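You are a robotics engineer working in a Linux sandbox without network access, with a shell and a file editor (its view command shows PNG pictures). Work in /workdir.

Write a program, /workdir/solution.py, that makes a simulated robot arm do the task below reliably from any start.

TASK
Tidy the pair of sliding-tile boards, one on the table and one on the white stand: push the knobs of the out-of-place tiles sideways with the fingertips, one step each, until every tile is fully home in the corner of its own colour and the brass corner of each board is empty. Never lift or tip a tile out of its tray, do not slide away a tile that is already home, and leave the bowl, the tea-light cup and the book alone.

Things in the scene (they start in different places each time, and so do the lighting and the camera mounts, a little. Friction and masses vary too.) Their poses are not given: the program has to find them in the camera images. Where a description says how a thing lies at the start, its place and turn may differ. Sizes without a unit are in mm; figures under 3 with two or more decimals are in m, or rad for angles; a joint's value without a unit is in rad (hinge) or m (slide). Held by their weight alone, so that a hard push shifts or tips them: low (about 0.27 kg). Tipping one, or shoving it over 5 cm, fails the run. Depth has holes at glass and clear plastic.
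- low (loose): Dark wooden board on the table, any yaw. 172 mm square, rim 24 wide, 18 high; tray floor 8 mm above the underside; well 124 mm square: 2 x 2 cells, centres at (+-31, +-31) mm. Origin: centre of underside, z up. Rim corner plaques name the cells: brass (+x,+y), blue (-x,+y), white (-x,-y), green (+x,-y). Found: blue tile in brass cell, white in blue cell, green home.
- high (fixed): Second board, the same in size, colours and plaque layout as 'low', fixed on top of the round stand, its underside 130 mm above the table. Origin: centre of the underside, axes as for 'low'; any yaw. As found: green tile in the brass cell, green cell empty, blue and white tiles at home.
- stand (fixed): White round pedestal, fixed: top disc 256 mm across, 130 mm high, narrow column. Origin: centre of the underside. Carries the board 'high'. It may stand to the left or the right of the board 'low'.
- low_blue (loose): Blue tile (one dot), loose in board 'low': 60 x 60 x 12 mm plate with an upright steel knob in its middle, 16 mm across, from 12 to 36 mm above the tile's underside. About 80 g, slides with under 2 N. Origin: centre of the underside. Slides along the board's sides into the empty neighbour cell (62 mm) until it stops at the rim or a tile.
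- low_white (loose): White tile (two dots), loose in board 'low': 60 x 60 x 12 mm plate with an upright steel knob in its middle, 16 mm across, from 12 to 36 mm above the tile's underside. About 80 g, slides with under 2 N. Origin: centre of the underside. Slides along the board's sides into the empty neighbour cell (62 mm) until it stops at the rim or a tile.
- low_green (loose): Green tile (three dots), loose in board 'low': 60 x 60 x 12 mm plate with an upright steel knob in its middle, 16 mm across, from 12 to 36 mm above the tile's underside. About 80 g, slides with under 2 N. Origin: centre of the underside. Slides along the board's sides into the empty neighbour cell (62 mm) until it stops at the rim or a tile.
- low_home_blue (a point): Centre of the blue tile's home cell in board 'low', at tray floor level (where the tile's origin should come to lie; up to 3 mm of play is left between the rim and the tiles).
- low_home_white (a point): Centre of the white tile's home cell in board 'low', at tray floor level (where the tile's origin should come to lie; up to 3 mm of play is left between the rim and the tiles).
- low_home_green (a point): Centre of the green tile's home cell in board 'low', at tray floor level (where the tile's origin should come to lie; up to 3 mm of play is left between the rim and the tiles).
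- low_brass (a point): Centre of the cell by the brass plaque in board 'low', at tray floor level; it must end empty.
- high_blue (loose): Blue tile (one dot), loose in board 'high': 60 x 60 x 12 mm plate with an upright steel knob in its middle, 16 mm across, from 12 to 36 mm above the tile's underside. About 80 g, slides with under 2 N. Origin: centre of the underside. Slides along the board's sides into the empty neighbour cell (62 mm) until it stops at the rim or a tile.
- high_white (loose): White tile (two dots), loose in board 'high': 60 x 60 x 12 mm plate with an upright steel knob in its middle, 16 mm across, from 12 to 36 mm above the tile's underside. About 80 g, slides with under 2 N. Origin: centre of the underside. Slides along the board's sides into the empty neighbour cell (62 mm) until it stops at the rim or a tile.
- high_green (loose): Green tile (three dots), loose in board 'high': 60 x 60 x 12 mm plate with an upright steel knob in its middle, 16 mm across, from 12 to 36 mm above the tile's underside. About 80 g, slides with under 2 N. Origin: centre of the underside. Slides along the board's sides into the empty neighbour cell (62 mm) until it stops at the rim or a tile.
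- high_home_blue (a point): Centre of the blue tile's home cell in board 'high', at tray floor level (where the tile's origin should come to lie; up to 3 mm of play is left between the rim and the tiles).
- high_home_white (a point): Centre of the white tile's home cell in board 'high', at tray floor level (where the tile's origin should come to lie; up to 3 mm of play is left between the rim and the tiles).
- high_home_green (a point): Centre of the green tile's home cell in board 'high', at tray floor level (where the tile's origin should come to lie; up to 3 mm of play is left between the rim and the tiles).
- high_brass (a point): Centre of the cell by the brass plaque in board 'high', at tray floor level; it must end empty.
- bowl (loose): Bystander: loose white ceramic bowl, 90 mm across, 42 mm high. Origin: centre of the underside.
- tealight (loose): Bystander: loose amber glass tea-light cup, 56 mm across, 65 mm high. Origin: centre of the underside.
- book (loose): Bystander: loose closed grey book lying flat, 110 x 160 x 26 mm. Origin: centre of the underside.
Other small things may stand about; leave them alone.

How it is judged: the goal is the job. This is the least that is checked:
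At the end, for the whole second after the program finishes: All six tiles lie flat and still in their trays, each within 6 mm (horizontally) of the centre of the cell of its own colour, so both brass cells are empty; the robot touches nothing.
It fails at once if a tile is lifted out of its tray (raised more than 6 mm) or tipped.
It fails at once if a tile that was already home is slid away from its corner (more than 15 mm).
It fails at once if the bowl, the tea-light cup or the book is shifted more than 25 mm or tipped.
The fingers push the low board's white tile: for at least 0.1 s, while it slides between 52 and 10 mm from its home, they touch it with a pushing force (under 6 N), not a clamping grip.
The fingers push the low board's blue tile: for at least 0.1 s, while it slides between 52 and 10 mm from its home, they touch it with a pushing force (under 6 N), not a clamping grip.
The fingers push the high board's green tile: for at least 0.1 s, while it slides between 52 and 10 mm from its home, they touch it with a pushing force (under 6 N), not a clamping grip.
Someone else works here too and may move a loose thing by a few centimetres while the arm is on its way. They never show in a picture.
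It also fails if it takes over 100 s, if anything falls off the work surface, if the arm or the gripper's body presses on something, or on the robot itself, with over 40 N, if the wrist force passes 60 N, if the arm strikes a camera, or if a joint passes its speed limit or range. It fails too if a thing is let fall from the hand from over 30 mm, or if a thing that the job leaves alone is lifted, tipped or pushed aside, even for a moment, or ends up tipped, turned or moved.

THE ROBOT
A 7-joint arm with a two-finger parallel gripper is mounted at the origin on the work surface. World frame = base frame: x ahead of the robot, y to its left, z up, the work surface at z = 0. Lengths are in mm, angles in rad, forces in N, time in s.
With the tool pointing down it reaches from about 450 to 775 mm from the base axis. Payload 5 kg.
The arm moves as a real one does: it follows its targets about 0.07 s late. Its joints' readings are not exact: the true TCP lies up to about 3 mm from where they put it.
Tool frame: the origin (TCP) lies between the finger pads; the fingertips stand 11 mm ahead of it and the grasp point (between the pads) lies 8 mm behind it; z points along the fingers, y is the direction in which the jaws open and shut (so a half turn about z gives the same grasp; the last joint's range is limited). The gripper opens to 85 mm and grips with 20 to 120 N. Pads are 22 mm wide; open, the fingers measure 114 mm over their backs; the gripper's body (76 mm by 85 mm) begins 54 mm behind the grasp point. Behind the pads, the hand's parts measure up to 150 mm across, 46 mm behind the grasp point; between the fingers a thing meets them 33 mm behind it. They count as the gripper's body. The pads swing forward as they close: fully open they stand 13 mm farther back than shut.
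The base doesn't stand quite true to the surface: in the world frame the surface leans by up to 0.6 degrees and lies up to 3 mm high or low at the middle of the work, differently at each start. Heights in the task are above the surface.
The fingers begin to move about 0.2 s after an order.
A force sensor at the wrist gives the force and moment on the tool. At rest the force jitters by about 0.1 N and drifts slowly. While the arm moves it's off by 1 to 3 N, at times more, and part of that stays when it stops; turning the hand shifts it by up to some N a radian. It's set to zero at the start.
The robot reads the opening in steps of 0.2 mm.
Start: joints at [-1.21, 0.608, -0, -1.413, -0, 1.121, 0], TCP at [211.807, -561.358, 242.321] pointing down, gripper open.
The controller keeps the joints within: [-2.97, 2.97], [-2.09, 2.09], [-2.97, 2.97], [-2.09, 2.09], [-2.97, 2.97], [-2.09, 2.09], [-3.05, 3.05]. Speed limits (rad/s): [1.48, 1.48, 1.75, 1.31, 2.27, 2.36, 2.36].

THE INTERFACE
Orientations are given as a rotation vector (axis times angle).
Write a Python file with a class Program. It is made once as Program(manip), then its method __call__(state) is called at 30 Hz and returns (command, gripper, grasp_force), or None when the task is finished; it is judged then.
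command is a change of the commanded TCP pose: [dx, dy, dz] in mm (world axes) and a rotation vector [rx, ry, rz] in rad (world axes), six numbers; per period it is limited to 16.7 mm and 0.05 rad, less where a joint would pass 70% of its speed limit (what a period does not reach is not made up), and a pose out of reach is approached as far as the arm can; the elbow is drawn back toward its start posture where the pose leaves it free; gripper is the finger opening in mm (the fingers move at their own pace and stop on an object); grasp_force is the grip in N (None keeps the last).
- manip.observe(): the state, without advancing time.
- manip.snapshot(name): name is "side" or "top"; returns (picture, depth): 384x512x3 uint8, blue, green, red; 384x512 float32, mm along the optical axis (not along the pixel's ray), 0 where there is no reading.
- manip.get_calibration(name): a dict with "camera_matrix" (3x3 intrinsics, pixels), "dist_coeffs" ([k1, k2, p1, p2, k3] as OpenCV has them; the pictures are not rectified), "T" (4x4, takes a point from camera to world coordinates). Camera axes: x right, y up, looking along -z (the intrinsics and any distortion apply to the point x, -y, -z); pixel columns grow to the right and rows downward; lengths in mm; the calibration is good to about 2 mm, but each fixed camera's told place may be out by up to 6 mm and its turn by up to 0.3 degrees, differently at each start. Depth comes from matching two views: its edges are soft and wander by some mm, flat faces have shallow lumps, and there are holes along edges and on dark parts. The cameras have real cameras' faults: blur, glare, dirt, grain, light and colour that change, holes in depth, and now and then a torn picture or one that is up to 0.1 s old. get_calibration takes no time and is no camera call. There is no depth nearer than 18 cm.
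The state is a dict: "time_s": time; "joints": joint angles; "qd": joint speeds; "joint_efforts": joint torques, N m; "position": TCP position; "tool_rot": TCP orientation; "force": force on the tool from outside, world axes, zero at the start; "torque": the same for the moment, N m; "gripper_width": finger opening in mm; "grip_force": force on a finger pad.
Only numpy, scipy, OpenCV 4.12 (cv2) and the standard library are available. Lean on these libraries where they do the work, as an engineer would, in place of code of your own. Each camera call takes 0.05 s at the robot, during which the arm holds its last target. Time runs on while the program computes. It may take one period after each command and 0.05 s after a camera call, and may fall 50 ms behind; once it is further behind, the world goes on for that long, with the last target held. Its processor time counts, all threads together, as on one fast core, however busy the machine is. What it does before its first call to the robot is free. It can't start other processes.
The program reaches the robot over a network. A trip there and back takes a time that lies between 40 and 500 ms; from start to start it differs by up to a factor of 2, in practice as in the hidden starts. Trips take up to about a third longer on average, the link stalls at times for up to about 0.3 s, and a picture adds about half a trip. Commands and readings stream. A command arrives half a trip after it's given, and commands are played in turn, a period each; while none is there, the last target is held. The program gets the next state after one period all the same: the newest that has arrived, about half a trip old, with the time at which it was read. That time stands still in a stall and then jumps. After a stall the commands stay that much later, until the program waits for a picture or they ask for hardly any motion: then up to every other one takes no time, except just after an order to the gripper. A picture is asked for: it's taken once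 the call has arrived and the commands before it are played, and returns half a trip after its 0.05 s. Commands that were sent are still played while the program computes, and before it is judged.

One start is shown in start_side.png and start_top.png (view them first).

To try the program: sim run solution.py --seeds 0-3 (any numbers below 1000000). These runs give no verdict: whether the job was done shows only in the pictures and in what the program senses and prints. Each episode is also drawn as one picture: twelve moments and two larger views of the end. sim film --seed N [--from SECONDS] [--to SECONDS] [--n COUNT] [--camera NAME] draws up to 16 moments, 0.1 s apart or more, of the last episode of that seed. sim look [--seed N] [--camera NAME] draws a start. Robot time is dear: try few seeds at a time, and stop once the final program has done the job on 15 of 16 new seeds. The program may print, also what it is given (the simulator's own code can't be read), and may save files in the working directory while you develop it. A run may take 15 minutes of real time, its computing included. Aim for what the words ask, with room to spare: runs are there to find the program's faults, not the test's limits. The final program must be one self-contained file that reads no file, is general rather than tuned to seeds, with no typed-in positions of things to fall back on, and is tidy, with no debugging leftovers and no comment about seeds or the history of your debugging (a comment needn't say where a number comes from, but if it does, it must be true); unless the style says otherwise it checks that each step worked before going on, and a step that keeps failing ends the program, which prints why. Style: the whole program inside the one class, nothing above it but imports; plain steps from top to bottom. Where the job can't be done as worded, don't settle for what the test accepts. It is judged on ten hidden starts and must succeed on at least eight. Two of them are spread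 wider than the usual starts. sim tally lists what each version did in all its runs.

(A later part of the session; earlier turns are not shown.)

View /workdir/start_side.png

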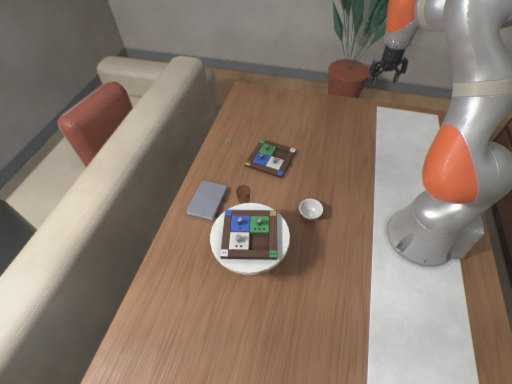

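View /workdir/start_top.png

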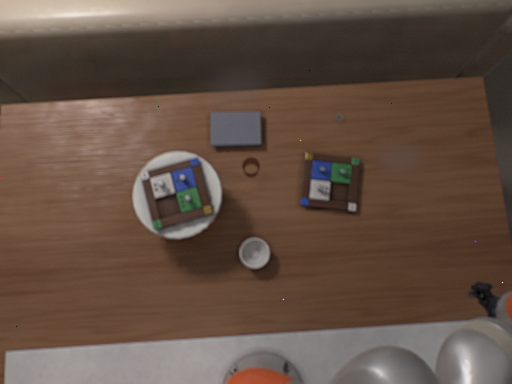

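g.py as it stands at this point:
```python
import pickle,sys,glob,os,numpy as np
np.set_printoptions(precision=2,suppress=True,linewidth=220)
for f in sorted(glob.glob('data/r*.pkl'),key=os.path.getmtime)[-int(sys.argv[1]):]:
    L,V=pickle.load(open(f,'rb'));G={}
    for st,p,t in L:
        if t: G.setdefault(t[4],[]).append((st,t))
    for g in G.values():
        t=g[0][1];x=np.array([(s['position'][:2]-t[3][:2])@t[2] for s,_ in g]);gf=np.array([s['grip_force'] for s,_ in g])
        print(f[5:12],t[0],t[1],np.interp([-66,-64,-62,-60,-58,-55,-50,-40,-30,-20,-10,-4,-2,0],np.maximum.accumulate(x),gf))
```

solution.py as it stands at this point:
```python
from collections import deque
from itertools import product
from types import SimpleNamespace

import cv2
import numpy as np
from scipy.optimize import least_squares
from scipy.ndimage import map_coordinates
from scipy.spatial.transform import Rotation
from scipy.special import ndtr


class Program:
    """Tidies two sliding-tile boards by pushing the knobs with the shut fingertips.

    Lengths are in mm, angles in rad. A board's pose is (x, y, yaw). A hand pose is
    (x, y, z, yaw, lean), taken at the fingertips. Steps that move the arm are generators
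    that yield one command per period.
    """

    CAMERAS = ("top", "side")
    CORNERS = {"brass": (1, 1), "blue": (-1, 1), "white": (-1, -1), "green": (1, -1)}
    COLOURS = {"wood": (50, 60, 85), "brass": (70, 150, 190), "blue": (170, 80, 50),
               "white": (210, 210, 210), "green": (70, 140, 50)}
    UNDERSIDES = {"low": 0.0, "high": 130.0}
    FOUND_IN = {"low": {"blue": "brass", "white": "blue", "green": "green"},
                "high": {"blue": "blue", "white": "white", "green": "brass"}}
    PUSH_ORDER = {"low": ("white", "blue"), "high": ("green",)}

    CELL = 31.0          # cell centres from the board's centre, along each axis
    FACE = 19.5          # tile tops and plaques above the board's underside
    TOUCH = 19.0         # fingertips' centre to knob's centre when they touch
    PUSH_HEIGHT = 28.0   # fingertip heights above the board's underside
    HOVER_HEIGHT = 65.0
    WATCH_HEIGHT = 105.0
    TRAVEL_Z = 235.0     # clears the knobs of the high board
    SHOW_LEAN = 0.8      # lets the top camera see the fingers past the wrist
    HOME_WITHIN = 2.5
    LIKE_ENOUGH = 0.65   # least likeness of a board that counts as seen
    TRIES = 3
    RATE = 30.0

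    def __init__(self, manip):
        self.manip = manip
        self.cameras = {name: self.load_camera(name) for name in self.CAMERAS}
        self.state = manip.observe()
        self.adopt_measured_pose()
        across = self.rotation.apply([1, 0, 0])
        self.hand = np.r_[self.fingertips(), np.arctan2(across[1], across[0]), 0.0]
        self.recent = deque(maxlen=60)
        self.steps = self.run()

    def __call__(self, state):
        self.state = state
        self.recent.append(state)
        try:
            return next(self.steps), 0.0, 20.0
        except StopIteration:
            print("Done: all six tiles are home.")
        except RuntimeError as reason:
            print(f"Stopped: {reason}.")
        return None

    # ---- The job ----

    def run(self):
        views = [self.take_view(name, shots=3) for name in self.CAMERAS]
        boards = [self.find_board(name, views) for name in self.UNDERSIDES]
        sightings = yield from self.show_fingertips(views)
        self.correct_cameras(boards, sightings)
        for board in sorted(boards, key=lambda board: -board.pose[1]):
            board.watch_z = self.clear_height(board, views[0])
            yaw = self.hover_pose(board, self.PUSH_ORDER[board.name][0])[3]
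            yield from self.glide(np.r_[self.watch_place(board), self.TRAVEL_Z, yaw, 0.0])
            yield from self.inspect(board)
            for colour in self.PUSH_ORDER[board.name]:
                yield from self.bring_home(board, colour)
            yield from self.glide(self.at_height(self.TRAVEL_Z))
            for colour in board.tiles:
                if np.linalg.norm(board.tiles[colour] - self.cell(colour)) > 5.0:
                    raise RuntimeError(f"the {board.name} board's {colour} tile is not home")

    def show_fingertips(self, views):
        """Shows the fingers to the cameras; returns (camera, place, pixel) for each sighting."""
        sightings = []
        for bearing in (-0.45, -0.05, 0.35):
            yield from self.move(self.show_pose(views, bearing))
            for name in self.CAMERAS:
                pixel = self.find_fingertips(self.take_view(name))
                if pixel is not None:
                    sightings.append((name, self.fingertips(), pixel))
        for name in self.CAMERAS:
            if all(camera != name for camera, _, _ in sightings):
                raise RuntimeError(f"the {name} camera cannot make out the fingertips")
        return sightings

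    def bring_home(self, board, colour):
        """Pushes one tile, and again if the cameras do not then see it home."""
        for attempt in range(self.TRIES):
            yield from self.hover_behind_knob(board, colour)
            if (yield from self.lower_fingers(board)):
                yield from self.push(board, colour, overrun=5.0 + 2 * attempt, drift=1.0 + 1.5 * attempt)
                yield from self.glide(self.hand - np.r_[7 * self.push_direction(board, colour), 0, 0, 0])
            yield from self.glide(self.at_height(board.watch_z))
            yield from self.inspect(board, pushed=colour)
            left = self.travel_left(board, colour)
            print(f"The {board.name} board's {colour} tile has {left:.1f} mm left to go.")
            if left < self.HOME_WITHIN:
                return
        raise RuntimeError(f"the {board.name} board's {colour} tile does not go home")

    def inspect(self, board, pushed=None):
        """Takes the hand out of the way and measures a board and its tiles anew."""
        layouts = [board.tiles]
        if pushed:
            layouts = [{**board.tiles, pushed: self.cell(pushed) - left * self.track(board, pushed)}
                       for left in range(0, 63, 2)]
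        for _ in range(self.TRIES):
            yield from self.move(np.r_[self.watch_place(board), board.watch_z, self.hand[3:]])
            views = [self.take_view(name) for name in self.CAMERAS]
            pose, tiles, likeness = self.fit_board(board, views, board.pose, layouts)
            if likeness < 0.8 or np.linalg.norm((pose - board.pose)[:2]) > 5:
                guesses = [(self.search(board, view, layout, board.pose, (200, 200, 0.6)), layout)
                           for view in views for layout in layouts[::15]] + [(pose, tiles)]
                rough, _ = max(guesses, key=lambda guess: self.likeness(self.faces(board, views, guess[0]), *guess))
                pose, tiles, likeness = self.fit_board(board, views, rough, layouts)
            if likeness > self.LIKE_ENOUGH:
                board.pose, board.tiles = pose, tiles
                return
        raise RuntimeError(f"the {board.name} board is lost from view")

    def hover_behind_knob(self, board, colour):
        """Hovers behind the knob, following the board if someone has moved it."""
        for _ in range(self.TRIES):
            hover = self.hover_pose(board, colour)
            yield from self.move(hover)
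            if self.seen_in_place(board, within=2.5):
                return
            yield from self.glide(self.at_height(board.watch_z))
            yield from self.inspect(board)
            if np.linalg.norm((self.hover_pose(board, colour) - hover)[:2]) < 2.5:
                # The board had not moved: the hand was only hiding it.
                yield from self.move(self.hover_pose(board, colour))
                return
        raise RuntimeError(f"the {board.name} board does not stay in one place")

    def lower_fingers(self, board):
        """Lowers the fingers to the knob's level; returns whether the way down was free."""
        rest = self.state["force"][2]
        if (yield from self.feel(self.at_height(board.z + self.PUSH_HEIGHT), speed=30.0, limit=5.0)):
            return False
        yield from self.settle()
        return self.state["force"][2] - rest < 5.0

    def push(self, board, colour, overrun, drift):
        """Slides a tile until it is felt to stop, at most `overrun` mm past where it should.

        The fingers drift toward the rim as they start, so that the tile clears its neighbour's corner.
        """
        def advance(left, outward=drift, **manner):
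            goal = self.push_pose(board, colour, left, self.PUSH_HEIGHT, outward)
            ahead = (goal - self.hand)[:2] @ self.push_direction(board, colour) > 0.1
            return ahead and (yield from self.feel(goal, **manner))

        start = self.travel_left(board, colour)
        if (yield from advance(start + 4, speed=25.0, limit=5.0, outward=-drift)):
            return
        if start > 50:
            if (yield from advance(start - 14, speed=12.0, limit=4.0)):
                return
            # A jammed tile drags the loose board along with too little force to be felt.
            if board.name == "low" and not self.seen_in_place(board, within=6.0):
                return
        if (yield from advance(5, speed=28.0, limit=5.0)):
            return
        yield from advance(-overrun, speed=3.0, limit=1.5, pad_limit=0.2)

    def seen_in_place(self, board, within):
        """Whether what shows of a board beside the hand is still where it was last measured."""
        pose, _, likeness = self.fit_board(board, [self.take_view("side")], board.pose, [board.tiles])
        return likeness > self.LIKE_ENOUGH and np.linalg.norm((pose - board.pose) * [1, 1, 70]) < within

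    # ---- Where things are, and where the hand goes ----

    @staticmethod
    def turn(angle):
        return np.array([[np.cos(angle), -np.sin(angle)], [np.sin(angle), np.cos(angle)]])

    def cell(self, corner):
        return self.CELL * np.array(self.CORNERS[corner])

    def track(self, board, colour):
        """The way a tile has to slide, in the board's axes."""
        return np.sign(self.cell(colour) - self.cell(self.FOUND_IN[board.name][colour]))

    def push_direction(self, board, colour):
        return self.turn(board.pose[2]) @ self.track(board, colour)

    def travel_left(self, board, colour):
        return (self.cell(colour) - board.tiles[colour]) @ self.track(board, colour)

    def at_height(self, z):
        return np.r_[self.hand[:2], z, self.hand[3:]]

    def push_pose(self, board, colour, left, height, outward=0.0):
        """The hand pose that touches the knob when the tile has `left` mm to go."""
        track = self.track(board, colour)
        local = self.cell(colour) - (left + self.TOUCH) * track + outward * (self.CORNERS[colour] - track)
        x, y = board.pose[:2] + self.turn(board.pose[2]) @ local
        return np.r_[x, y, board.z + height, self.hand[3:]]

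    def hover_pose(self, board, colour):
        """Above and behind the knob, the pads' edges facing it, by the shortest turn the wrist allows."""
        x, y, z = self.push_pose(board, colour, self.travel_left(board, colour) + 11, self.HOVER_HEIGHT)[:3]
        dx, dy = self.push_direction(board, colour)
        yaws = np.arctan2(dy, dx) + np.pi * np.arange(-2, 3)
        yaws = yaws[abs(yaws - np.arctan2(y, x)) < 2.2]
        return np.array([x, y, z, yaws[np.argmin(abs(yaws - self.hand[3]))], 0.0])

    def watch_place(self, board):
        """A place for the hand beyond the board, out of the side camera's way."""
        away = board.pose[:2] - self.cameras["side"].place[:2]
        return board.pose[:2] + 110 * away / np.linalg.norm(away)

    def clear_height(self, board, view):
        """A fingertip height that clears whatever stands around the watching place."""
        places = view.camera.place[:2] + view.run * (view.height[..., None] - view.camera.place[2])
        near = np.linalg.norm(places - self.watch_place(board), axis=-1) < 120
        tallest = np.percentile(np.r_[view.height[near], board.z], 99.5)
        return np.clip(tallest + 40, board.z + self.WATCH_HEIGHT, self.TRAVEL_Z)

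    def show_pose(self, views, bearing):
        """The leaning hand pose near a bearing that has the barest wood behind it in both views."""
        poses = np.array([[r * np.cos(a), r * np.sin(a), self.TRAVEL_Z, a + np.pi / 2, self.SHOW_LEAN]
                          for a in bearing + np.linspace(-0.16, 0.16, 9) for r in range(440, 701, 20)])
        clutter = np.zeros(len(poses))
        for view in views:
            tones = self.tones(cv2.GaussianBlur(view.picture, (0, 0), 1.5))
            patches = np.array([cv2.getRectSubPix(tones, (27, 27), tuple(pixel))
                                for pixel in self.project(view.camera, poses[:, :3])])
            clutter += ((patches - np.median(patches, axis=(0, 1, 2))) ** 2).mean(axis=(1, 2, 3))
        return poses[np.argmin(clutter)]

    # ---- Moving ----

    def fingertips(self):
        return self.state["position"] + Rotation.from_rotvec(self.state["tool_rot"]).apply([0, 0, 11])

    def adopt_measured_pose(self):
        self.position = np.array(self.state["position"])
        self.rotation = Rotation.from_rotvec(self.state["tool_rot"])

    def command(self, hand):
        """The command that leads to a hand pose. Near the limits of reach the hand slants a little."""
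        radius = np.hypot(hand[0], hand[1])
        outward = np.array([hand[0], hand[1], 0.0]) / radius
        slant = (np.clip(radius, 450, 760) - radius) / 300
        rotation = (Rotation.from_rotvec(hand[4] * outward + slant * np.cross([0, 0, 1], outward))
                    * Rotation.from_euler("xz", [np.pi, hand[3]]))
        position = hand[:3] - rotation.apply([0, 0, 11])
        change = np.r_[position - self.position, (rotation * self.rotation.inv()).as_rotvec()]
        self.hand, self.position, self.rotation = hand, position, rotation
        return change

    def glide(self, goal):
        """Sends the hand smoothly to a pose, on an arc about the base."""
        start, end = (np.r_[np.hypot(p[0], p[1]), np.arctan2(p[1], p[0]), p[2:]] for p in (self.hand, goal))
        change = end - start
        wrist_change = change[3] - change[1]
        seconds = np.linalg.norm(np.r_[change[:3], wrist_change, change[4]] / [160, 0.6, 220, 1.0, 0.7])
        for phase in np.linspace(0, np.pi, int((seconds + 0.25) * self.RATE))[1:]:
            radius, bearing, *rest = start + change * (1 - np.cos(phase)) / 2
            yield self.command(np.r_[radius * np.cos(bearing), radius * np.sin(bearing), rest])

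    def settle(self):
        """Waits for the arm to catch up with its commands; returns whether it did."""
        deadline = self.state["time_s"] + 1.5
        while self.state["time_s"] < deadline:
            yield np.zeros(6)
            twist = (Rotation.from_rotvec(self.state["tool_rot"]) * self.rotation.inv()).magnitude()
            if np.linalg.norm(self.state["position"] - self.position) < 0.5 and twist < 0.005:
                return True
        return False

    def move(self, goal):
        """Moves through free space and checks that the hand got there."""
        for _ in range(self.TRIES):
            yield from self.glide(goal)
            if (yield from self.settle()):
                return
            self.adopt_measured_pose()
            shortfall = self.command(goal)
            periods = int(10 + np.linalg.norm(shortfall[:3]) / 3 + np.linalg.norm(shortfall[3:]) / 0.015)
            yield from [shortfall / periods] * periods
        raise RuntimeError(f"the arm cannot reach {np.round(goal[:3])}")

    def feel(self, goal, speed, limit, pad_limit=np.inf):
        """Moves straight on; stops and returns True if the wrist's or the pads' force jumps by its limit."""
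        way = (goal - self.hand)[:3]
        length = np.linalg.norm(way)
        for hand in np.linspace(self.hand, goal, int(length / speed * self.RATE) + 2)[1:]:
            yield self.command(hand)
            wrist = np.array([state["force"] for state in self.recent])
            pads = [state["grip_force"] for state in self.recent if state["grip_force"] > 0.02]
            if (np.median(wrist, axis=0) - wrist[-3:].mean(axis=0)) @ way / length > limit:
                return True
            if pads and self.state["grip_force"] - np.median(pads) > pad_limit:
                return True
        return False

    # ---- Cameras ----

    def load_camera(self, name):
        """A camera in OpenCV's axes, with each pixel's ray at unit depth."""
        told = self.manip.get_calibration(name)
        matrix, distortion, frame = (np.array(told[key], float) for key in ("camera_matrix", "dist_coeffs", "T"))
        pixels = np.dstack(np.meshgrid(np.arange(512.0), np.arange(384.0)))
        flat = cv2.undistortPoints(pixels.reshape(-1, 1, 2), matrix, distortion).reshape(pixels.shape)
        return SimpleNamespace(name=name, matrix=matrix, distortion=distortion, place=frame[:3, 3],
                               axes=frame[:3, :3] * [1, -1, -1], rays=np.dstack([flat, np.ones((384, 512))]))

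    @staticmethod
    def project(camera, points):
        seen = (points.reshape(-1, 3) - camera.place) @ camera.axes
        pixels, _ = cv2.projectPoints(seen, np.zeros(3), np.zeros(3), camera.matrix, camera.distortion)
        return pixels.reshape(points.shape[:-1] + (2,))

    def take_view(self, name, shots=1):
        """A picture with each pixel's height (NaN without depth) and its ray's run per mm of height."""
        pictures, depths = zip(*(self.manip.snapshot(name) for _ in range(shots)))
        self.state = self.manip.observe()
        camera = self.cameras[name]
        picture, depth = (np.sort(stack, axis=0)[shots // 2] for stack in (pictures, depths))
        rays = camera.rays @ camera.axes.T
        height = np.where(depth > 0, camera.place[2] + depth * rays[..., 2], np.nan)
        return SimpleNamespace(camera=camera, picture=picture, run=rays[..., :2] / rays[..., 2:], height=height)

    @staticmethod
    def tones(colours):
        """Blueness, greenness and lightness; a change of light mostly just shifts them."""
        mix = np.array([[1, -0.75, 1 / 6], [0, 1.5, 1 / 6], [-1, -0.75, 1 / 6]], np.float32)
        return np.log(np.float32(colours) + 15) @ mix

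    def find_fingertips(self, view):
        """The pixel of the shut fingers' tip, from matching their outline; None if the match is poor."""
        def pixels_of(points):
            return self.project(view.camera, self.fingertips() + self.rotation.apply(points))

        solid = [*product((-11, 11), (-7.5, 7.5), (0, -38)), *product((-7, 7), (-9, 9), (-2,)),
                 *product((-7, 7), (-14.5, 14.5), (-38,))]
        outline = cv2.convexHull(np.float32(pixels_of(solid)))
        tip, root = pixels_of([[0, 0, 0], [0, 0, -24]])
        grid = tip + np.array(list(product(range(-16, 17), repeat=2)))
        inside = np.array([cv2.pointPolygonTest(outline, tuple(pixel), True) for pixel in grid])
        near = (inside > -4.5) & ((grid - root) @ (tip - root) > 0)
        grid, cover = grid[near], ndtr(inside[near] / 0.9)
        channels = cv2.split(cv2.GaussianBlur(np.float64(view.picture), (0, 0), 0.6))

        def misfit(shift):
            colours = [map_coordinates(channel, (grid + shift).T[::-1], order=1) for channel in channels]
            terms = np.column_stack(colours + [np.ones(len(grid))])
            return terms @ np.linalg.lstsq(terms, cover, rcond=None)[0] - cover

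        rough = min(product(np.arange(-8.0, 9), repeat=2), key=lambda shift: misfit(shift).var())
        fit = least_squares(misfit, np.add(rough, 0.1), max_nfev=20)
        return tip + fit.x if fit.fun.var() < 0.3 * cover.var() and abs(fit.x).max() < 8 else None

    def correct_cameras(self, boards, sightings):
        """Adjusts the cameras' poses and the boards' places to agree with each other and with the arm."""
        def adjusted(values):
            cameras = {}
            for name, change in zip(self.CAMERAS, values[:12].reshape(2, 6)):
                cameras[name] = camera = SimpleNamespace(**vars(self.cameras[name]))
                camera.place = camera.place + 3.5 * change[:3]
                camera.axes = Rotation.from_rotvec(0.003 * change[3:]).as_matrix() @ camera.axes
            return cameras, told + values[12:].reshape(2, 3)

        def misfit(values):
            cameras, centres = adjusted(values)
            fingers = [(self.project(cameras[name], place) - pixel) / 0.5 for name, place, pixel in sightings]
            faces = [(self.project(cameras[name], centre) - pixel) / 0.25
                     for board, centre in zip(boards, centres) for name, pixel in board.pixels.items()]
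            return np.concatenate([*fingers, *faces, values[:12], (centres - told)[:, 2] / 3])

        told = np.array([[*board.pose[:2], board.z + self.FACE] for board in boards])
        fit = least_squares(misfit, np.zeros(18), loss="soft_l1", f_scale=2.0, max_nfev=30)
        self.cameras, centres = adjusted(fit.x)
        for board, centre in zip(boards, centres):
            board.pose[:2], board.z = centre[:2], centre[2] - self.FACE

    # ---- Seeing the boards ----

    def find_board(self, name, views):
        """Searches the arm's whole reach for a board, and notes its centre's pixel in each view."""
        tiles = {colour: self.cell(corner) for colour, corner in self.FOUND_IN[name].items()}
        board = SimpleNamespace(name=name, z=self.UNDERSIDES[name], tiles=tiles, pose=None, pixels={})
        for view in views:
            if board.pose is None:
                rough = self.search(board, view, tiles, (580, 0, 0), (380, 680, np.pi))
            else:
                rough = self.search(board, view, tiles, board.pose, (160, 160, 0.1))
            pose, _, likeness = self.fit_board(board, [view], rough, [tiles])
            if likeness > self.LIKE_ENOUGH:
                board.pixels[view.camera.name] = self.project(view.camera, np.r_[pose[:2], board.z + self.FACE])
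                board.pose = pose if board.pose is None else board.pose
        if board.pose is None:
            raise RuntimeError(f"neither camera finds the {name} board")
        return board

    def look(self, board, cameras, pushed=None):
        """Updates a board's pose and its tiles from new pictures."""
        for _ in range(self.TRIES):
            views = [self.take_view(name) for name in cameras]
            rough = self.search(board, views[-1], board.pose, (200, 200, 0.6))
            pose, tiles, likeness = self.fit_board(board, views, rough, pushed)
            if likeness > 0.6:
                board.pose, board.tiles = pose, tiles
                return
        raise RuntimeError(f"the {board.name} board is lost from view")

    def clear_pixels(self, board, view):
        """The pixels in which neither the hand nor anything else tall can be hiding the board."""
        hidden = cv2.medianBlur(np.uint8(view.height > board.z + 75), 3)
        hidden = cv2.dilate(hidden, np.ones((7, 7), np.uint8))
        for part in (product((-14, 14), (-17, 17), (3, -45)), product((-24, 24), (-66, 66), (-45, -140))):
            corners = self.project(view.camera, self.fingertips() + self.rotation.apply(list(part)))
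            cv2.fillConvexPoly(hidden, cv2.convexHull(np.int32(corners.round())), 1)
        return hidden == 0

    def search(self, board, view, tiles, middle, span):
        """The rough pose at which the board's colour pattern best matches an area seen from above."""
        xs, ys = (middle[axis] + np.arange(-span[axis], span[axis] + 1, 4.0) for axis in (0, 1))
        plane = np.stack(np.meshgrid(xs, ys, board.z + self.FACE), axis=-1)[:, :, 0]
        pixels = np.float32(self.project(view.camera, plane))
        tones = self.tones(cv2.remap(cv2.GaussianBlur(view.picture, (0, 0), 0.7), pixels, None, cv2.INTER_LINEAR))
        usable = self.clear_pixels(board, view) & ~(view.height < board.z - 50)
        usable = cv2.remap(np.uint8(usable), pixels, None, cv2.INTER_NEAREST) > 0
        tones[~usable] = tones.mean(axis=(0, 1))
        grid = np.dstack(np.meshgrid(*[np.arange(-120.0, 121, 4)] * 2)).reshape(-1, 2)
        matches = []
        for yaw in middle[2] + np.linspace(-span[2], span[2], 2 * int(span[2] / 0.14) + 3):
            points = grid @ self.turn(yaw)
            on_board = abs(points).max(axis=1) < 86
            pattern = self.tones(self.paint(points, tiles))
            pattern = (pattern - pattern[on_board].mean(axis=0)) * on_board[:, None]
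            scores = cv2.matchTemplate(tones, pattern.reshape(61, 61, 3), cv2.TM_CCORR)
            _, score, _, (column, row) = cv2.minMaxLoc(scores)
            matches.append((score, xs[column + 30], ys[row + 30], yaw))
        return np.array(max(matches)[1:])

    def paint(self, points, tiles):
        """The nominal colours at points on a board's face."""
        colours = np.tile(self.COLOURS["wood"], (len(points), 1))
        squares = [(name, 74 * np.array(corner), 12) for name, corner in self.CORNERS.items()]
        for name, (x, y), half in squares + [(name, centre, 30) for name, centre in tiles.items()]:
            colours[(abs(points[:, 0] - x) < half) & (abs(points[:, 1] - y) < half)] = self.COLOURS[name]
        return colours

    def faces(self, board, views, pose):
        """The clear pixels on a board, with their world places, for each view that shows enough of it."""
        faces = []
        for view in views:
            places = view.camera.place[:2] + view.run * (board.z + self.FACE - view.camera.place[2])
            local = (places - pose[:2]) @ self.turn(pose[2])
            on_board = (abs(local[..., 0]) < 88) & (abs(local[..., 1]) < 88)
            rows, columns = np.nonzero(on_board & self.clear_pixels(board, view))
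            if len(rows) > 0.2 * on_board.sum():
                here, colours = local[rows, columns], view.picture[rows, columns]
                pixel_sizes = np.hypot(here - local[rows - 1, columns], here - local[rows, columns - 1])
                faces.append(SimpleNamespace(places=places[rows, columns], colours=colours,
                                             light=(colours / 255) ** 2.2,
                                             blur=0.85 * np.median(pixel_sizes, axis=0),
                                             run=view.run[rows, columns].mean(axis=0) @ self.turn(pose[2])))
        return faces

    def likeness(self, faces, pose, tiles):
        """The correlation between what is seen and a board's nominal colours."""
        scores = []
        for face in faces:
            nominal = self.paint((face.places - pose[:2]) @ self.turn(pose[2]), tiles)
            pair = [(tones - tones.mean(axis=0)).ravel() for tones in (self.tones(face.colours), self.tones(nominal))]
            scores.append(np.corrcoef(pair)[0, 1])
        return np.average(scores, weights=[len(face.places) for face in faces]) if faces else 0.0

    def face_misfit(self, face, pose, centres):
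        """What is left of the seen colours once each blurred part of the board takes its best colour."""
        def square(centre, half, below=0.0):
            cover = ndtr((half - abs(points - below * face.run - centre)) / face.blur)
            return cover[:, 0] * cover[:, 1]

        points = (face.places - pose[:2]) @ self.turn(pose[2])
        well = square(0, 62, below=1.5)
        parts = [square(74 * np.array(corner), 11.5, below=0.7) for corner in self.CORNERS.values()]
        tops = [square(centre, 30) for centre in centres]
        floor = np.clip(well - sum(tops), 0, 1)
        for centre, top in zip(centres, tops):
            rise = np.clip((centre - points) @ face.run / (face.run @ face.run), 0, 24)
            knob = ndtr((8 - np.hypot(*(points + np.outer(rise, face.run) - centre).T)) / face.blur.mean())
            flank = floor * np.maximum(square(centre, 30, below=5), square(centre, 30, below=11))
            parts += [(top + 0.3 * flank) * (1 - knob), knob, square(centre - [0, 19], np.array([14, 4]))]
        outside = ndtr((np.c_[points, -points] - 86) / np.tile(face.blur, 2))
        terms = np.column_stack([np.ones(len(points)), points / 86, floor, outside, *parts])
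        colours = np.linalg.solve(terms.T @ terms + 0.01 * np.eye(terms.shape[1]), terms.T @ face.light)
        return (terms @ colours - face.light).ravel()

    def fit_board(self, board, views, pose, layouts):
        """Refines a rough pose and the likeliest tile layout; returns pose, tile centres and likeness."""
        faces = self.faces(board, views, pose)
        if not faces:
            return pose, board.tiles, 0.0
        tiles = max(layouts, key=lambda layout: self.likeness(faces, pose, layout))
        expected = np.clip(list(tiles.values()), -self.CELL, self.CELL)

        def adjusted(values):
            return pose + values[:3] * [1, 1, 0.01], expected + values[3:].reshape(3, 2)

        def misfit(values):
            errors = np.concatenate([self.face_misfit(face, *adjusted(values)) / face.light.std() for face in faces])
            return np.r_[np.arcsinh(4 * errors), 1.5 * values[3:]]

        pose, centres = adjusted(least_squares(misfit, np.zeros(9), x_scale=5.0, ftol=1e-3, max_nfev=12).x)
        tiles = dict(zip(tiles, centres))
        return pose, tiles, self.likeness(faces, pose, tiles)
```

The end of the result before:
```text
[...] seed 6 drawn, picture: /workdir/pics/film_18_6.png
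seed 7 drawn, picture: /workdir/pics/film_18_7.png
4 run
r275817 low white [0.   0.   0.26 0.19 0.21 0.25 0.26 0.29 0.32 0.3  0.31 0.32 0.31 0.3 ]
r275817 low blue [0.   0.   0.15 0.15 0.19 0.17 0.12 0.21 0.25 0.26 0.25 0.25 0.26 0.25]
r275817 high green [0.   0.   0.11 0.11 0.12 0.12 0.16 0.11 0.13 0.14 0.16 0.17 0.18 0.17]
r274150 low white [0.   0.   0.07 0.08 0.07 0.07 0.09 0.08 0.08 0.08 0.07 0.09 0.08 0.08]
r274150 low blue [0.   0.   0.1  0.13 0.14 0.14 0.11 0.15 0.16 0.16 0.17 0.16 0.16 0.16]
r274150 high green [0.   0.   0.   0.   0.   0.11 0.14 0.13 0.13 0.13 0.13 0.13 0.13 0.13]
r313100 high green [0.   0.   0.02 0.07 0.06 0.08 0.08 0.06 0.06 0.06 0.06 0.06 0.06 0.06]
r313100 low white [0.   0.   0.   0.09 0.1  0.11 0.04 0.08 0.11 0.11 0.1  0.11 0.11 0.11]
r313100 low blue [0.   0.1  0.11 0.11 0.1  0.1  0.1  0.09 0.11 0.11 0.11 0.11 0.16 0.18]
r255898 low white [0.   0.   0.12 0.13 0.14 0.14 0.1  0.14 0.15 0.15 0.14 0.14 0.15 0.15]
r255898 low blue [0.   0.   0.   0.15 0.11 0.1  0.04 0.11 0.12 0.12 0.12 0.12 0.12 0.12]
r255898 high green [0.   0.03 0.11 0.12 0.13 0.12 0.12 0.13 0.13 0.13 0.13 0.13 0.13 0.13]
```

```bash
cd /workdir; python3 - <<'E'
s=open('solution.py').read()
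def sub(a,b,new):
    global s
    i=s.index(a);j=s.index(b,i);s=s[:i]+new+s[j:]
sub("        start = self.travel_left(board, colour)\n        if","    def seen_in",'''        start, creep_from, end = self.travel_left(board, colour), 5.0, -overrun
        if (yield from advance(start + 4, speed=25.0, limit=5.0, outward=-drift)):
            return
        if start > 50:
            if (yield from advance(start - 14, speed=12.0, limit=4.0)):
                return
            # A jammed tile drags the loose board along with too little force for the wrist to feel.
            if board.name == "low" and not self.seen_in_place(board, within=6.0):
                return
            late = self.touched_late_by(board, colour)
            if late is not None:
                creep_from, end = 2.5 - late, end - late
        if (yield from advance(creep_from, speed=32.0, limit=5.0)):
            return
        yield from advance(end, speed=2.0, limit=1.5, pad_limit=0.2)

    def touched_late_by(self, board, colour):
        """How much farther on than expected the pads met the knob; None if they have not felt it."""
        free = [state["position"] for state in self.recent if state["grip_force"] <= self.PAD_TOUCH]
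        if not free or self.state["grip_force"] <= self.PAD_TOUCH:
            return None
        touch = free[-1] + self.rotation.apply(self.TIP)
        expected = self.push_pose(board, colour, self.travel_left(board, colour), self.PUSH_HEIGHT)
        late = (touch[:2] - expected[:2]) @ self.push_direction(board, colour)
        return late if abs(late) < 7 else None

''')
s=s.replace('''        free = [state["position"] for state in self.recent if state["grip_force"] <= self.PAD_TOUCH]
        if not free or self.state["grip_force"] <= self.PAD_TOUCH:
            return None
        touch = free[-1] +''','''        free = list(takewhile(lambda state: state["grip_force"] <= self.PAD_TOUCH, self.recent))
        if len(free) in (0, len(self.recent)):
            return None
        touch = free[-1]["position"] +''').replace("import product","import product, takewhile")
s=s.replace('> 0.02]','> self.PAD_TOUCH]').replace(".apply([0, 0, 11])",".apply(self.TIP)")
s=s.replace("    TOUCH = 19","    TIP = (0, 0, 11)     # fingertips in the tool frame\n    TOUCH = 19").replace("    TRIES = 3","    PAD_TOUCH = 0.02     # least pad force, in N, that counts as a touch\n    TRIES = 3")
s=s.replace('''tile has {left:.1f} mm left to go.")''','''tile is {abs(left):.1f} mm "
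                  f"{'short of' if left > 0 else 'past'} its cell's centre.")''')
open('solution.py','w').write(s)
E
cat > inj.py <<'E'
B2=Program
class Program(B2):
    a=b=0
    def hover_behind_knob(s,b,c):
        if c=='white' and not s.a: s.a=1;b.pose=b.pose+[25,-25,.15]
        yield from super().hover_behind_knob(b,c)
    def seen_in_place(s,b,within):
        r=super().seen_in_place(b,within)
        if within>5 and s.cur[1]=='blue' and not s.b: s.b=1;return False
        return r
E
cat solution.py logtail.py inj.py > dbg.py; sim run dbg.py --seeds 8,9 | grep -v ' tip .*\]$'; python3 g.py 2
```

```text
seed 8: ran (72.04 s, 4.0 s of it while the program computed)
  peaks (forces smoothed over 0.04 s; joint_speed as a share of its limit): {'wrist_N': 4.86, 'joint_speed': 0.57}
  printed:
    key 300315
     2.2 low ['top'] [ 540.8 -331.6  -45.8] [63.   1.3  0.3 62.7 -0.3 -0.7] 0.90
     2.2 low ['side'] [ 538.2 -334.9  -45.7] [61.8  1.  -0.2 63.1 -1.  -0.1] 0.87
     2.2 high ['top'] [509.8 177.2  -9.6] [-0.3  1.  -0.8 -0.5  0.9 62.4] 0.88
     2.2 high ['side'] [506.3 175.4  -9.4] [ 0.7  0.3  0.1 -0.2  1.2 62.5] 0.90
     cal 14.2 [(array([ 544.4, -323.7]), -1.0), (array([511.3, 184.3]), 128.4)]
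     17.2 high ['top', 'side'] [511.4 183.7  -9.5] [ 0.5  1.5 -0.1 -0.1  0.6 63.2] 0.89
     19.3 high ['side'] [511.4 184.5  -9.4] [ 0.1  0.9  0.2  0.3  0.  62.5] 0.90
      feel 2.0 True left -2.1
     28.6 high ['top', 'side'] [511.5 184.   -9.5] [ 0.   0.9 -0.7 -0.4  1.6  0.7] 0.89
    The high board's green tile is 0.7 mm short of its cell's centre.
     33.0 low ['top', 'side'] [ 544.7 -323.6  -45.5] [62.3  0.5 -0.2 62.4 -1.1 -1.4] 0.88
     34.7 low ['side'] [ 544.8 -322.8  -45.7] [62.1 -0.1 -0.2 62.5 -1.1  0.1] 0.82
     37.2 low ['top', 'side'] [ 566.3 -351.6  -32.5] [ 59.4  -0.5 -19.3  79.1   1.9   1.2] 0.31
     37.2 low ['top', 'side'] [ 544.6 -323.5  -45.6] [62.4  0.9 -0.2 62.2 -1.2 -1.3] 0.89
     39.8 low ['side'] [ 544.4 -323.5  -45.9] [61.6  0.2 -0.  62.6 -1.1  0.1] 0.86
     43.7 low ['side'] [ 543.5 -323.6  -45.6] [62.1  1.1 -1.  52.9 -1.2  0. ] 0.86
      feel 2.0 True left -3.4
     50.4 low ['top', 'side'] [ 544.4 -323.8  -45.4] [60.8  0.5 -1.2 -1.   0.1 -1.2] 0.88
    The low board's white tile is 1.0 mm past its cell's centre.
     53.4 low ['side'] [ 544.  -323.2  -45.4] [60.4  0.5 -0.8 -0.9  0.5 -0.2] 0.87
     57.2 low ['side'] [ 543.6 -322.2  -44.9] [56.6 -0.3 -0.2 -1.1  0.7 -0.6] 0.81
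     59.7 low ['top', 'side'] [ 544.3 -323.7  -45.3] [43.6  1.3 -1.1 -1.   0.6 -1.3] 0.87
    The low board's blue tile is 43.6 mm short of its cell's centre.
     61.2 low ['side'] [ 544.1 -323.   -45.4] [42.5  0.9 -0.7 -0.9  0.6 -0.7] 0.86
      feel 2.0 True left 0.6
     69.5 low ['top', 'side'] [ 544.  -323.4  -45.2] [-1.3  1.3 -1.2 -1.3  0.4 -0.8] 0.89
    The low board's blue tile is 1.3 mm past its cell's centre.
    Done: all six tiles are home.
    qmax*10 [15.7 10.9  6.7 18.2  4.5 14.3 21.6]
seed 9: ran (75.58 s, 4.84 s of it while the program computed)
  peaks (forces smoothed over 0.04 s; joint_speed as a share of its limit): {'wrist_N': 6.1, 'joint_speed': 0.53}
  printed:
    key 285177
     2.6 low ['top'] [627.5 225.  150. ] [61.5 -0.1 -1.  61.   0.3 -0.2] 0.87
     2.6 low ['side'] [618.3 234.5 150.7] [59.8  0.5 -0.5 61.4 -0.5  0.4] 0.91
     2.6 high ['top'] [ 617.9 -183.9  -78. ] [-0.   0.6 -0.3  0.4 -0.2 62.9] 0.85
     2.6 high ['side'] [ 612.7 -170.3  -77.5] [-0.8 -1.1 -0.1 -0.6 -1.4 61.8] 0.87
     cal 12.5 [(array([620.1, 226.8]), -2.6), (array([ 613.2, -183.6]), 126.2)]
     16.6 low ['top', 'side'] [619.8 227.2 150.6] [60.4  0.9 -0.8 61.7 -0.6  0.2] 0.86
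     18.1 low ['side'] [647.2 203.3 159.4] [60.  -4.5  0.7 60.3 -1.5  0.5] 0.30
     20.5 low ['top', 'side'] [641.8 203.2 164.5] [58.4 -8.5  0.1 59.7  1.7 -0.9] 0.32
     20.5 low ['top', 'side'] [620.2 227.1 150.4] [60.8  1.3 -0.6 61.6 -0.1 -0.2] 0.86
     23.0 low ['side'] [619.9 227.3 150.4] [60.   0.9 -0.9 61.7 -0.2  0.3] 0.90
     27.2 low ['side'] [620.3 227.9 150.5] [60.2  1.5 -1.4 47.7 -0.2  0.8] 0.90
      feel 2.0 True left -0.5
     33.9 low ['top', 'side'] [621.1 226.5 151.1] [62.9 -0.8 -0.4 -2.1  0.2 -0.5] 0.87
    The low board's white tile is 2.1 mm past its cell's centre.
     37.2 low ['side'] [620.4 227.8 150.7] [60.9 -0.5 -1.4 -1.1 -0.3  1.1] 0.89
     41.3 low ['side'] [620.1 228.3 150.5] [63.4 -0.8 -1.6 -0.7 -0.3  1.1] 0.83
     44.2 low ['top', 'side'] [620.2 227.7 150.8] [49.5 -2.2 -1.7 -1.8 -0.7  0. ] 0.83
    The low board's blue tile is 49.5 mm short of its cell's centre.
     46.2 low ['side'] [620.5 227.7 150.8] [48.  -1.6 -1.3 -1.  -0.2  0.9] 0.88
      feel 2.0 True left -4.7
     57.3 low ['top', 'side'] [621.7 226.1 151.4] [-0.7  0.3 -0.3 -1.9  0.4 -1.7] 0.85
    The low board's blue tile is 0.7 mm past its cell's centre.
     62.0 high ['top', 'side'] [ 613.5 -183.   -77.7] [ 0.6 -0.   0.2 -0.5  0.5 62.2] 0.83
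     63.6 high ['side'] [ 614.1 -181.7  -77.5] [-0.3 -1.1  0.5 -1.3 -0.2 61.4] 0.88
      feel 2.0 True left -2.1
     73.6 high ['top', 'side'] [ 613.5 -183.   -77.6] [ 0.2 -0.2  0.1 -0.4  1.4 -1.1] 0.82
    The high board's green tile is 1.1 mm past its cell's centre.
    Done: all six tiles are home.
    qmax*10 [13.5 10.7  7.  16.7  3.9 13.  20.7]
seed 8 drawn, picture: /workdir/pics/film_20_8.png
seed 9 drawn, picture: /workdir/pics/film_20_9.png
2 run
r300315 high green [0.   0.   0.   0.15 0.16 0.2  0.19 0.22 0.23 0.25 0.26 0.25 0.25 0.22]
r300315 low white [0.   0.   0.   0.12 0.12 0.14 0.07 0.15 0.16 0.16 0.16 0.16 0.15 0.16]
r300315 low blue [0.   0.   0.16 0.17 0.18 0.17 0.17 0.17 0.17 0.17 0.17 0.17 0.17 0.17]
r300315 low blue [0.   0.   0.   0.   0.   0.   0.   0.16 0.16 0.16 0.16 0.21 0.18 0.18]
r285177 low white [0.   0.   0.13 0.11 0.11 0.16 0.14 0.11 0.11 0.12 0.11 0.12 0.12 0.18]
r285177 low blue [0.   0.   0.   0.11 0.12 0.14 0.14 0.14 0.14 0.14 0.14 0.14 0.14 0.14]
r285177 low blue [0.   0.   0.   0.   0.   0.   0.   0.14 0.14 0.14 0.14 0.11 0.11 0.1 ]
r285177 high green [0.   0.   0.   0.12 0.13 0.16 0.16 0.16 0.17 0.17 0.17 0.15 0.15 0.16]
```

```bash
cd /workdir; sed -n 1,245p solution.py; awk 'length>120' solution.py; sim run solution.py --seeds 100-107 | tee final1.txt
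```

```text
from collections import deque
from itertools import product, takewhile
from types import SimpleNamespace

import cv2
import numpy as np
from scipy.optimize import least_squares
from scipy.ndimage import map_coordinates
from scipy.spatial.transform import Rotation
from scipy.special import ndtr


class Program:
    """Tidies two sliding-tile boards by pushing the knobs with the shut fingertips.

    Lengths are in mm, angles in rad. A board's pose is (x, y, yaw). A hand pose is
    (x, y, z, yaw, lean), taken at the fingertips. Steps that move the arm are generators
    that yield one command per period.
    """

    CAMERAS = ("top", "side")
    CORNERS = {"brass": (1, 1), "blue": (-1, 1), "white": (-1, -1), "green": (1, -1)}
    COLOURS = {"wood": (50, 60, 85), "brass": (70, 150, 190), "blue": (170, 80, 50),
               "white": (210, 210, 210), "green": (70, 140, 50)}
    UNDERSIDES = {"low": 0.0, "high": 130.0}
    FOUND_IN = {"low": {"blue": "brass", "white": "blue", "green": "green"},
                "high": {"blue": "blue", "white": "white", "green": "brass"}}
    PUSH_ORDER = {"low": ("white", "blue"), "high": ("green",)}

    CELL = 31.0          # cell centres from the board's centre, along each axis
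    FACE = 19.5          # tile tops and plaques above the board's underside
    TIP = (0, 0, 11)     # fingertips in the tool frame
    TOUCH = 19.0         # fingertips' centre to knob's centre when they touch
    PUSH_HEIGHT = 28.0   # fingertip heights above the board's underside
    HOVER_HEIGHT = 65.0
    WATCH_HEIGHT = 105.0
    TRAVEL_Z = 235.0     # clears the knobs of the high board
    SHOW_LEAN = 0.8      # lets the top camera see the fingers past the wrist
    HOME_WITHIN = 2.5
    LIKE_ENOUGH = 0.65   # least likeness of a board that counts as seen
    PAD_TOUCH = 0.02     # least pad force, in N, that counts as a touch
    TRIES = 3
    RATE = 30.0

    def __init__(self, manip):
        self.manip = manip
        self.cameras = {name: self.load_camera(name) for name in self.CAMERAS}
        self.state = manip.observe()
        self.adopt_measured_pose()
        across = self.rotation.apply([1, 0, 0])
        self.hand = np.r_[self.fingertips(), np.arctan2(across[1], across[0]), 0.0]
        self.recent = deque(maxlen=60)
        self.steps = self.run()

    def __call__(self, state):
        self.state = state
        self.recent.append(state)
        try:
            return next(self.steps), 0.0, 20.0
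        except StopIteration:
            print("Done: all six tiles are home.")
        except RuntimeError as reason:
            print(f"Stopped: {reason}.")
        return None

    # ---- The job ----

    def run(self):
        views = [self.take_view(name, shots=3) for name in self.CAMERAS]
        boards = [self.find_board(name, views) for name in self.UNDERSIDES]
        sightings = yield from self.show_fingertips(views)
        self.correct_cameras(boards, sightings)
        for board in sorted(boards, key=lambda board: -board.pose[1]):
            board.watch_z = self.clear_height(board, views[0])
            yaw = self.hover_pose(board, self.PUSH_ORDER[board.name][0])[3]
            yield from self.glide(np.r_[self.watch_place(board), self.TRAVEL_Z, yaw, 0.0])
            yield from self.inspect(board)
            for colour in self.PUSH_ORDER[board.name]:
                yield from self.bring_home(board, colour)
            yield from self.glide(self.at_height(self.TRAVEL_Z))
            for colour in board.tiles:
                if np.linalg.norm(board.tiles[colour] - self.cell(colour)) > 5.0:
                    raise RuntimeError(f"the {board.name} board's {colour} tile is not home")

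    def show_fingertips(self, views):
        """Shows the fingers to the cameras; returns (camera, place, pixel) for each sighting."""
        sightings = []
        for bearing in (-0.45, -0.05, 0.35):
            yield from self.move(self.show_pose(views, bearing))
            for name in self.CAMERAS:
                pixel = self.find_fingertips(self.take_view(name))
                if pixel is not None:
                    sightings.append((name, self.fingertips(), pixel))
        for name in self.CAMERAS:
            if all(camera != name for camera, _, _ in sightings):
                raise RuntimeError(f"the {name} camera cannot make out the fingertips")
        return sightings

    def bring_home(self, board, colour):
        """Pushes one tile, and again if the cameras do not then see it home."""
        for attempt in range(self.TRIES):
            yield from self.hover_behind_knob(board, colour)
            if (yield from self.lower_fingers(board)):
                yield from self.push(board, colour, overrun=5.0 + 2 * attempt, drift=1.0 + 1.5 * attempt)
                yield from self.glide(self.hand - np.r_[7 * self.push_direction(board, colour), 0, 0, 0])
            yield from self.glide(self.at_height(board.watch_z))
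            yield from self.inspect(board, pushed=colour)
            left = self.travel_left(board, colour)
            print(f"The {board.name} board's {colour} tile is {abs(left):.1f} mm "
                  f"{'short of' if left > 0 else 'past'} its cell's centre.")
            if left < self.HOME_WITHIN:
                return
        raise RuntimeError(f"the {board.name} board's {colour} tile does not go home")

    def inspect(self, board, pushed=None):
        """Takes the hand out of the way and measures a board and its tiles anew."""
        layouts = [board.tiles]
        if pushed:
            layouts = [{**board.tiles, pushed: self.cell(pushed) - left * self.track(board, pushed)}
                       for left in range(0, 63, 2)]
        for _ in range(self.TRIES):
            yield from self.move(np.r_[self.watch_place(board), board.watch_z, self.hand[3:]])
            views = [self.take_view(name) for name in self.CAMERAS]
            pose, tiles, likeness = self.fit_board(board, views, board.pose, layouts)
            if likeness < 0.8 or np.linalg.norm((pose - board.pose)[:2]) > 5:
                guesses = [(self.search(board, view, layout, board.pose, (200, 200, 0.6)), layout)
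                           for view in views for layout in layouts[::15]] + [(pose, tiles)]
                rough, _ = max(guesses, key=lambda guess: self.likeness(self.faces(board, views, guess[0]), *guess))
                pose, tiles, likeness = self.fit_board(board, views, rough, layouts)
            if likeness > self.LIKE_ENOUGH:
                board.pose, board.tiles = pose, tiles
                return
        raise RuntimeError(f"the {board.name} board is lost from view")

    def hover_behind_knob(self, board, colour):
        """Hovers behind the knob, following the board if someone has moved it."""
        for _ in range(self.TRIES):
            hover = self.hover_pose(board, colour)
            yield from self.move(hover)
            if self.seen_in_place(board, within=2.5):
                return
            yield from self.glide(self.at_height(board.watch_z))
            yield from self.inspect(board)
            if np.linalg.norm((self.hover_pose(board, colour) - hover)[:2]) < 2.5:
                # The board had not moved: the hand was only hiding it.
                yield from self.move(self.hover_pose(board, colour))
                return
        raise RuntimeError(f"the {board.name} board does not stay in one place")

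    def lower_fingers(self, board):
        """Lowers the fingers to the knob's level; returns whether the way down was free."""
        rest = self.state["force"][2]
        if (yield from self.feel(self.at_height(board.z + self.PUSH_HEIGHT), speed=30.0, limit=5.0)):
            return False
        yield from self.settle()
        return self.state["force"][2] - rest < 5.0

    def push(self, board, colour, overrun, drift):
        """Slides a tile until it is felt to stop, at most `overrun` mm past where it should.

        The fingers drift toward the rim as they start, so that the tile clears its neighbour's corner.
        """
        def advance(left, outward=drift, **manner):
            goal = self.push_pose(board, colour, left, self.PUSH_HEIGHT, outward)
            ahead = (goal - self.hand)[:2] @ self.push_direction(board, colour) > 0.1
            return ahead and (yield from self.feel(goal, **manner))

        start, creep_from, end = self.travel_left(board, colour), 5.0, -overrun
        if (yield from advance(start + 4, speed=25.0, limit=5.0, outward=-drift)):
            return
        if start > 50:
            if (yield from advance(start - 14, speed=12.0, limit=4.0)):
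                return
            # A jammed tile drags the loose board along with too little force for the wrist to feel.
            if board.name == "low" and not self.seen_in_place(board, within=6.0):
                return
            late = self.touched_late_by(board, colour)
            if late is not None:
                creep_from, end = 2.5 - late, end - late
        if (yield from advance(creep_from, speed=32.0, limit=5.0)):
            return
        yield from advance(end, speed=2.0, limit=1.5, pad_limit=0.2)

    def touched_late_by(self, board, colour):
        """How much farther on than expected the pads met the knob; None if they have not felt it."""
        free = list(takewhile(lambda state: state["grip_force"] <= self.PAD_TOUCH, self.recent))
        if len(free) in (0, len(self.recent)):
            return None
        touch = free[-1]["position"] + self.rotation.apply(self.TIP)
        expected = self.push_pose(board, colour, self.travel_left(board, colour), self.PUSH_HEIGHT)
        late = (touch[:2] - expected[:2]) @ self.push_direction(board, colour)
        return late if abs(late) < 7 else None

    def seen_in_place(self, board, within):
        """Whether what shows of a board beside the hand is still where it was last measured."""
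        pose, _, likeness = self.fit_board(board, [self.take_view("side")], board.pose, [board.tiles])
        return likeness > self.LIKE_ENOUGH and np.linalg.norm((pose - board.pose) * [1, 1, 70]) < within

    # ---- Where things are, and where the hand goes ----

    @staticmethod
    def turn(angle):
        return np.array([[np.cos(angle), -np.sin(angle)], [np.sin(angle), np.cos(angle)]])

    def cell(self, corner):
        return self.CELL * np.array(self.CORNERS[corner])

    def track(self, board, colour):
        """The way a tile has to slide, in the board's axes."""
        return np.sign(self.cell(colour) - self.cell(self.FOUND_IN[board.name][colour]))

    def push_direction(self, board, colour):
        return self.turn(board.pose[2]) @ self.track(board, colour)

    def travel_left(self, board, colour):
        return (self.cell(colour) - board.tiles[colour]) @ self.track(board, colour)

    def at_height(self, z):
        return np.r_[self.hand[:2], z, self.hand[3:]]

    def push_pose(self, board, colour, left, height, outward=0.0):
        """The hand pose that touches the knob when the tile has `left` mm to go."""
        track = self.track(board, colour)
        local = self.cell(colour) - (left + self.TOUCH) * track + outward * (self.CORNERS[colour] - track)
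        x, y = board.pose[:2] + self.turn(board.pose[2]) @ local
        return np.r_[x, y, board.z + height, self.hand[3:]]

    def hover_pose(self, board, colour):
        """Above and behind the knob, the pads' edges facing it, by the shortest turn the wrist allows."""
        x, y, z = self.push_pose(board, colour, self.travel_left(board, colour) + 11, self.HOVER_HEIGHT)[:3]
        dx, dy = self.push_direction(board, colour)
        yaws = np.arctan2(dy, dx) + np.pi * np.arange(-2, 3)
        yaws = yaws[abs(yaws - np.arctan2(y, x)) < 2.2]
        return np.array([x, y, z, yaws[np.argmin(abs(yaws - self.hand[3]))], 0.0])

    def watch_place(self, board):
        """A place for the hand beyond the board, out of the side camera's way."""
        away = board.pose[:2] - self.cameras["side"].place[:2]
        return board.pose[:2] + 110 * away / np.linalg.norm(away)

    def clear_height(self, board, view):
        """A fingertip height that clears whatever stands around the watching place."""
        places = view.camera.place[:2] + view.run * (view.height[..., None] - view.camera.place[2])
        near = np.linalg.norm(places - self.watch_place(board), axis=-1) < 120
        tallest = np.percentile(np.r_[view.height[near], board.z], 99.5)
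seed 100: ran (60.1 s, 3.27 s of it while the program computed)
  peaks (forces smoothed over 0.04 s; joint_speed as a share of its limit): {'wrist_N': 4.54, 'joint_speed': 0.57}
  printed:
    The high board's green tile is 1.7 mm past its cell's centre.
    The low board's white tile is 1.6 mm past its cell's centre.
    The low board's blue tile is 0.4 mm past its cell's centre.
    Done: all six tiles are home.
seed 101: ran (66.37 s, 2.66 s of it while the program computed)
  peaks (forces smoothed over 0.04 s; joint_speed as a share of its limit): {'wrist_N': 8.58, 'joint_speed': 0.55}
  printed:
    The low board's white tile is 1.0 mm past its cell's centre.
    The low board's blue tile is 1.0 mm past its cell's centre.
    The high board's green tile is 1.1 mm past its cell's centre.
    Done: all six tiles are home.
seed 102: ran (73.89 s, 3.34 s of it while the program computed)
  peaks (forces smoothed over 0.04 s; joint_speed as a share of its limit): {'wrist_N': 6.55, 'joint_speed': 0.54}
  printed:
    The high board's green tile is 1.0 mm past its cell's centre.
    The low board's white tile is 1.2 mm past its cell's centre.
    The low board's blue tile is 1.0 mm past its cell's centre.
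    Done: all six tiles are home.
seed 103: ran (81.38 s, 4.65 s of it while the program computed)
  peaks (forces smoothed over 0.04 s; joint_speed as a share of its limit): {'wrist_N': 8.29, 'joint_speed': 0.58}
  printed:
    The low board's white tile is 0.8 mm past its cell's centre.
    The low board's blue tile is 9.1 mm short of its cell's centre.
    The low board's blue tile is 0.1 mm past its cell's centre.
    The high board's green tile is 2.2 mm past its cell's centre.
    Done: all six tiles are home.
seed 104: ran (63.13 s, 3.24 s of it while the program computed)
  peaks (forces smoothed over 0.04 s; joint_speed as a share of its limit): {'wrist_N': 5.22, 'joint_speed': 0.58}
  printed:
    The high board's green tile is 1.2 mm past its cell's centre.
    The low board's white tile is 0.6 mm past its cell's centre.
    The low board's blue tile is 1.3 mm past its cell's centre.
    Done: all six tiles are home.
seed 105: ran (68.78 s, 3.58 s of it while the program computed)
  peaks (forces smoothed over 0.04 s; joint_speed as a share of its limit): {'wrist_N': 6.74, 'joint_speed': 0.6}
  printed:
    The high board's green tile is 1.4 mm past its cell's centre.
    The low board's white tile is 1.2 mm past its cell's centre.
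    The low board's blue tile is 1.2 mm past its cell's centre.
    Done: all six tiles are home.
seed 106: ran (67.48 s, 2.84 s of it while the program computed)
  peaks (forces smoothed over 0.04 s; joint_speed as a share of its limit): {'wrist_N': 6.88, 'joint_speed': 0.57}
  printed:
    The low board's white tile is 1.1 mm past its cell's centre.
    The low board's blue tile is 0.3 mm past its cell's centre.
    The high board's green tile is 1.7 mm past its cell's centre.
    Done: all six tiles are home.
seed 107: ran (60.46 s, 3.27 s of it while the program computed)
  peaks (forces smoothed over 0.04 s; joint_speed as a share of its limit): {'wrist_N': 5.32, 'joint_speed': 0.61}
  printed:
    The high board's green tile is 1.4 mm past its cell's centre.
    The low board's white tile is 1.7 mm past its cell's centre.
    The low board's blue tile is 1.0 mm past its cell's centre.
    Done: all six tiles are home.
seed 100 drawn, picture: /workdir/pics/film_28_100.png
seed 101 drawn, picture: /workdir/pics/film_28_101.png
seed 102 drawn, picture: /workdir/pics/film_28_102.png
seed 103 drawn, picture: /workdir/pics/film_28_103.png
seed 104 drawn, picture: /workdir/pics/film_28_104.png
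seed 105 drawn, picture: /workdir/pics/film_28_105.png
seed 106 drawn, picture: /workdir/pics/film_28_106.png
seed 107 drawn, picture: /workdir/pics/film_28_107.png
8 run
```

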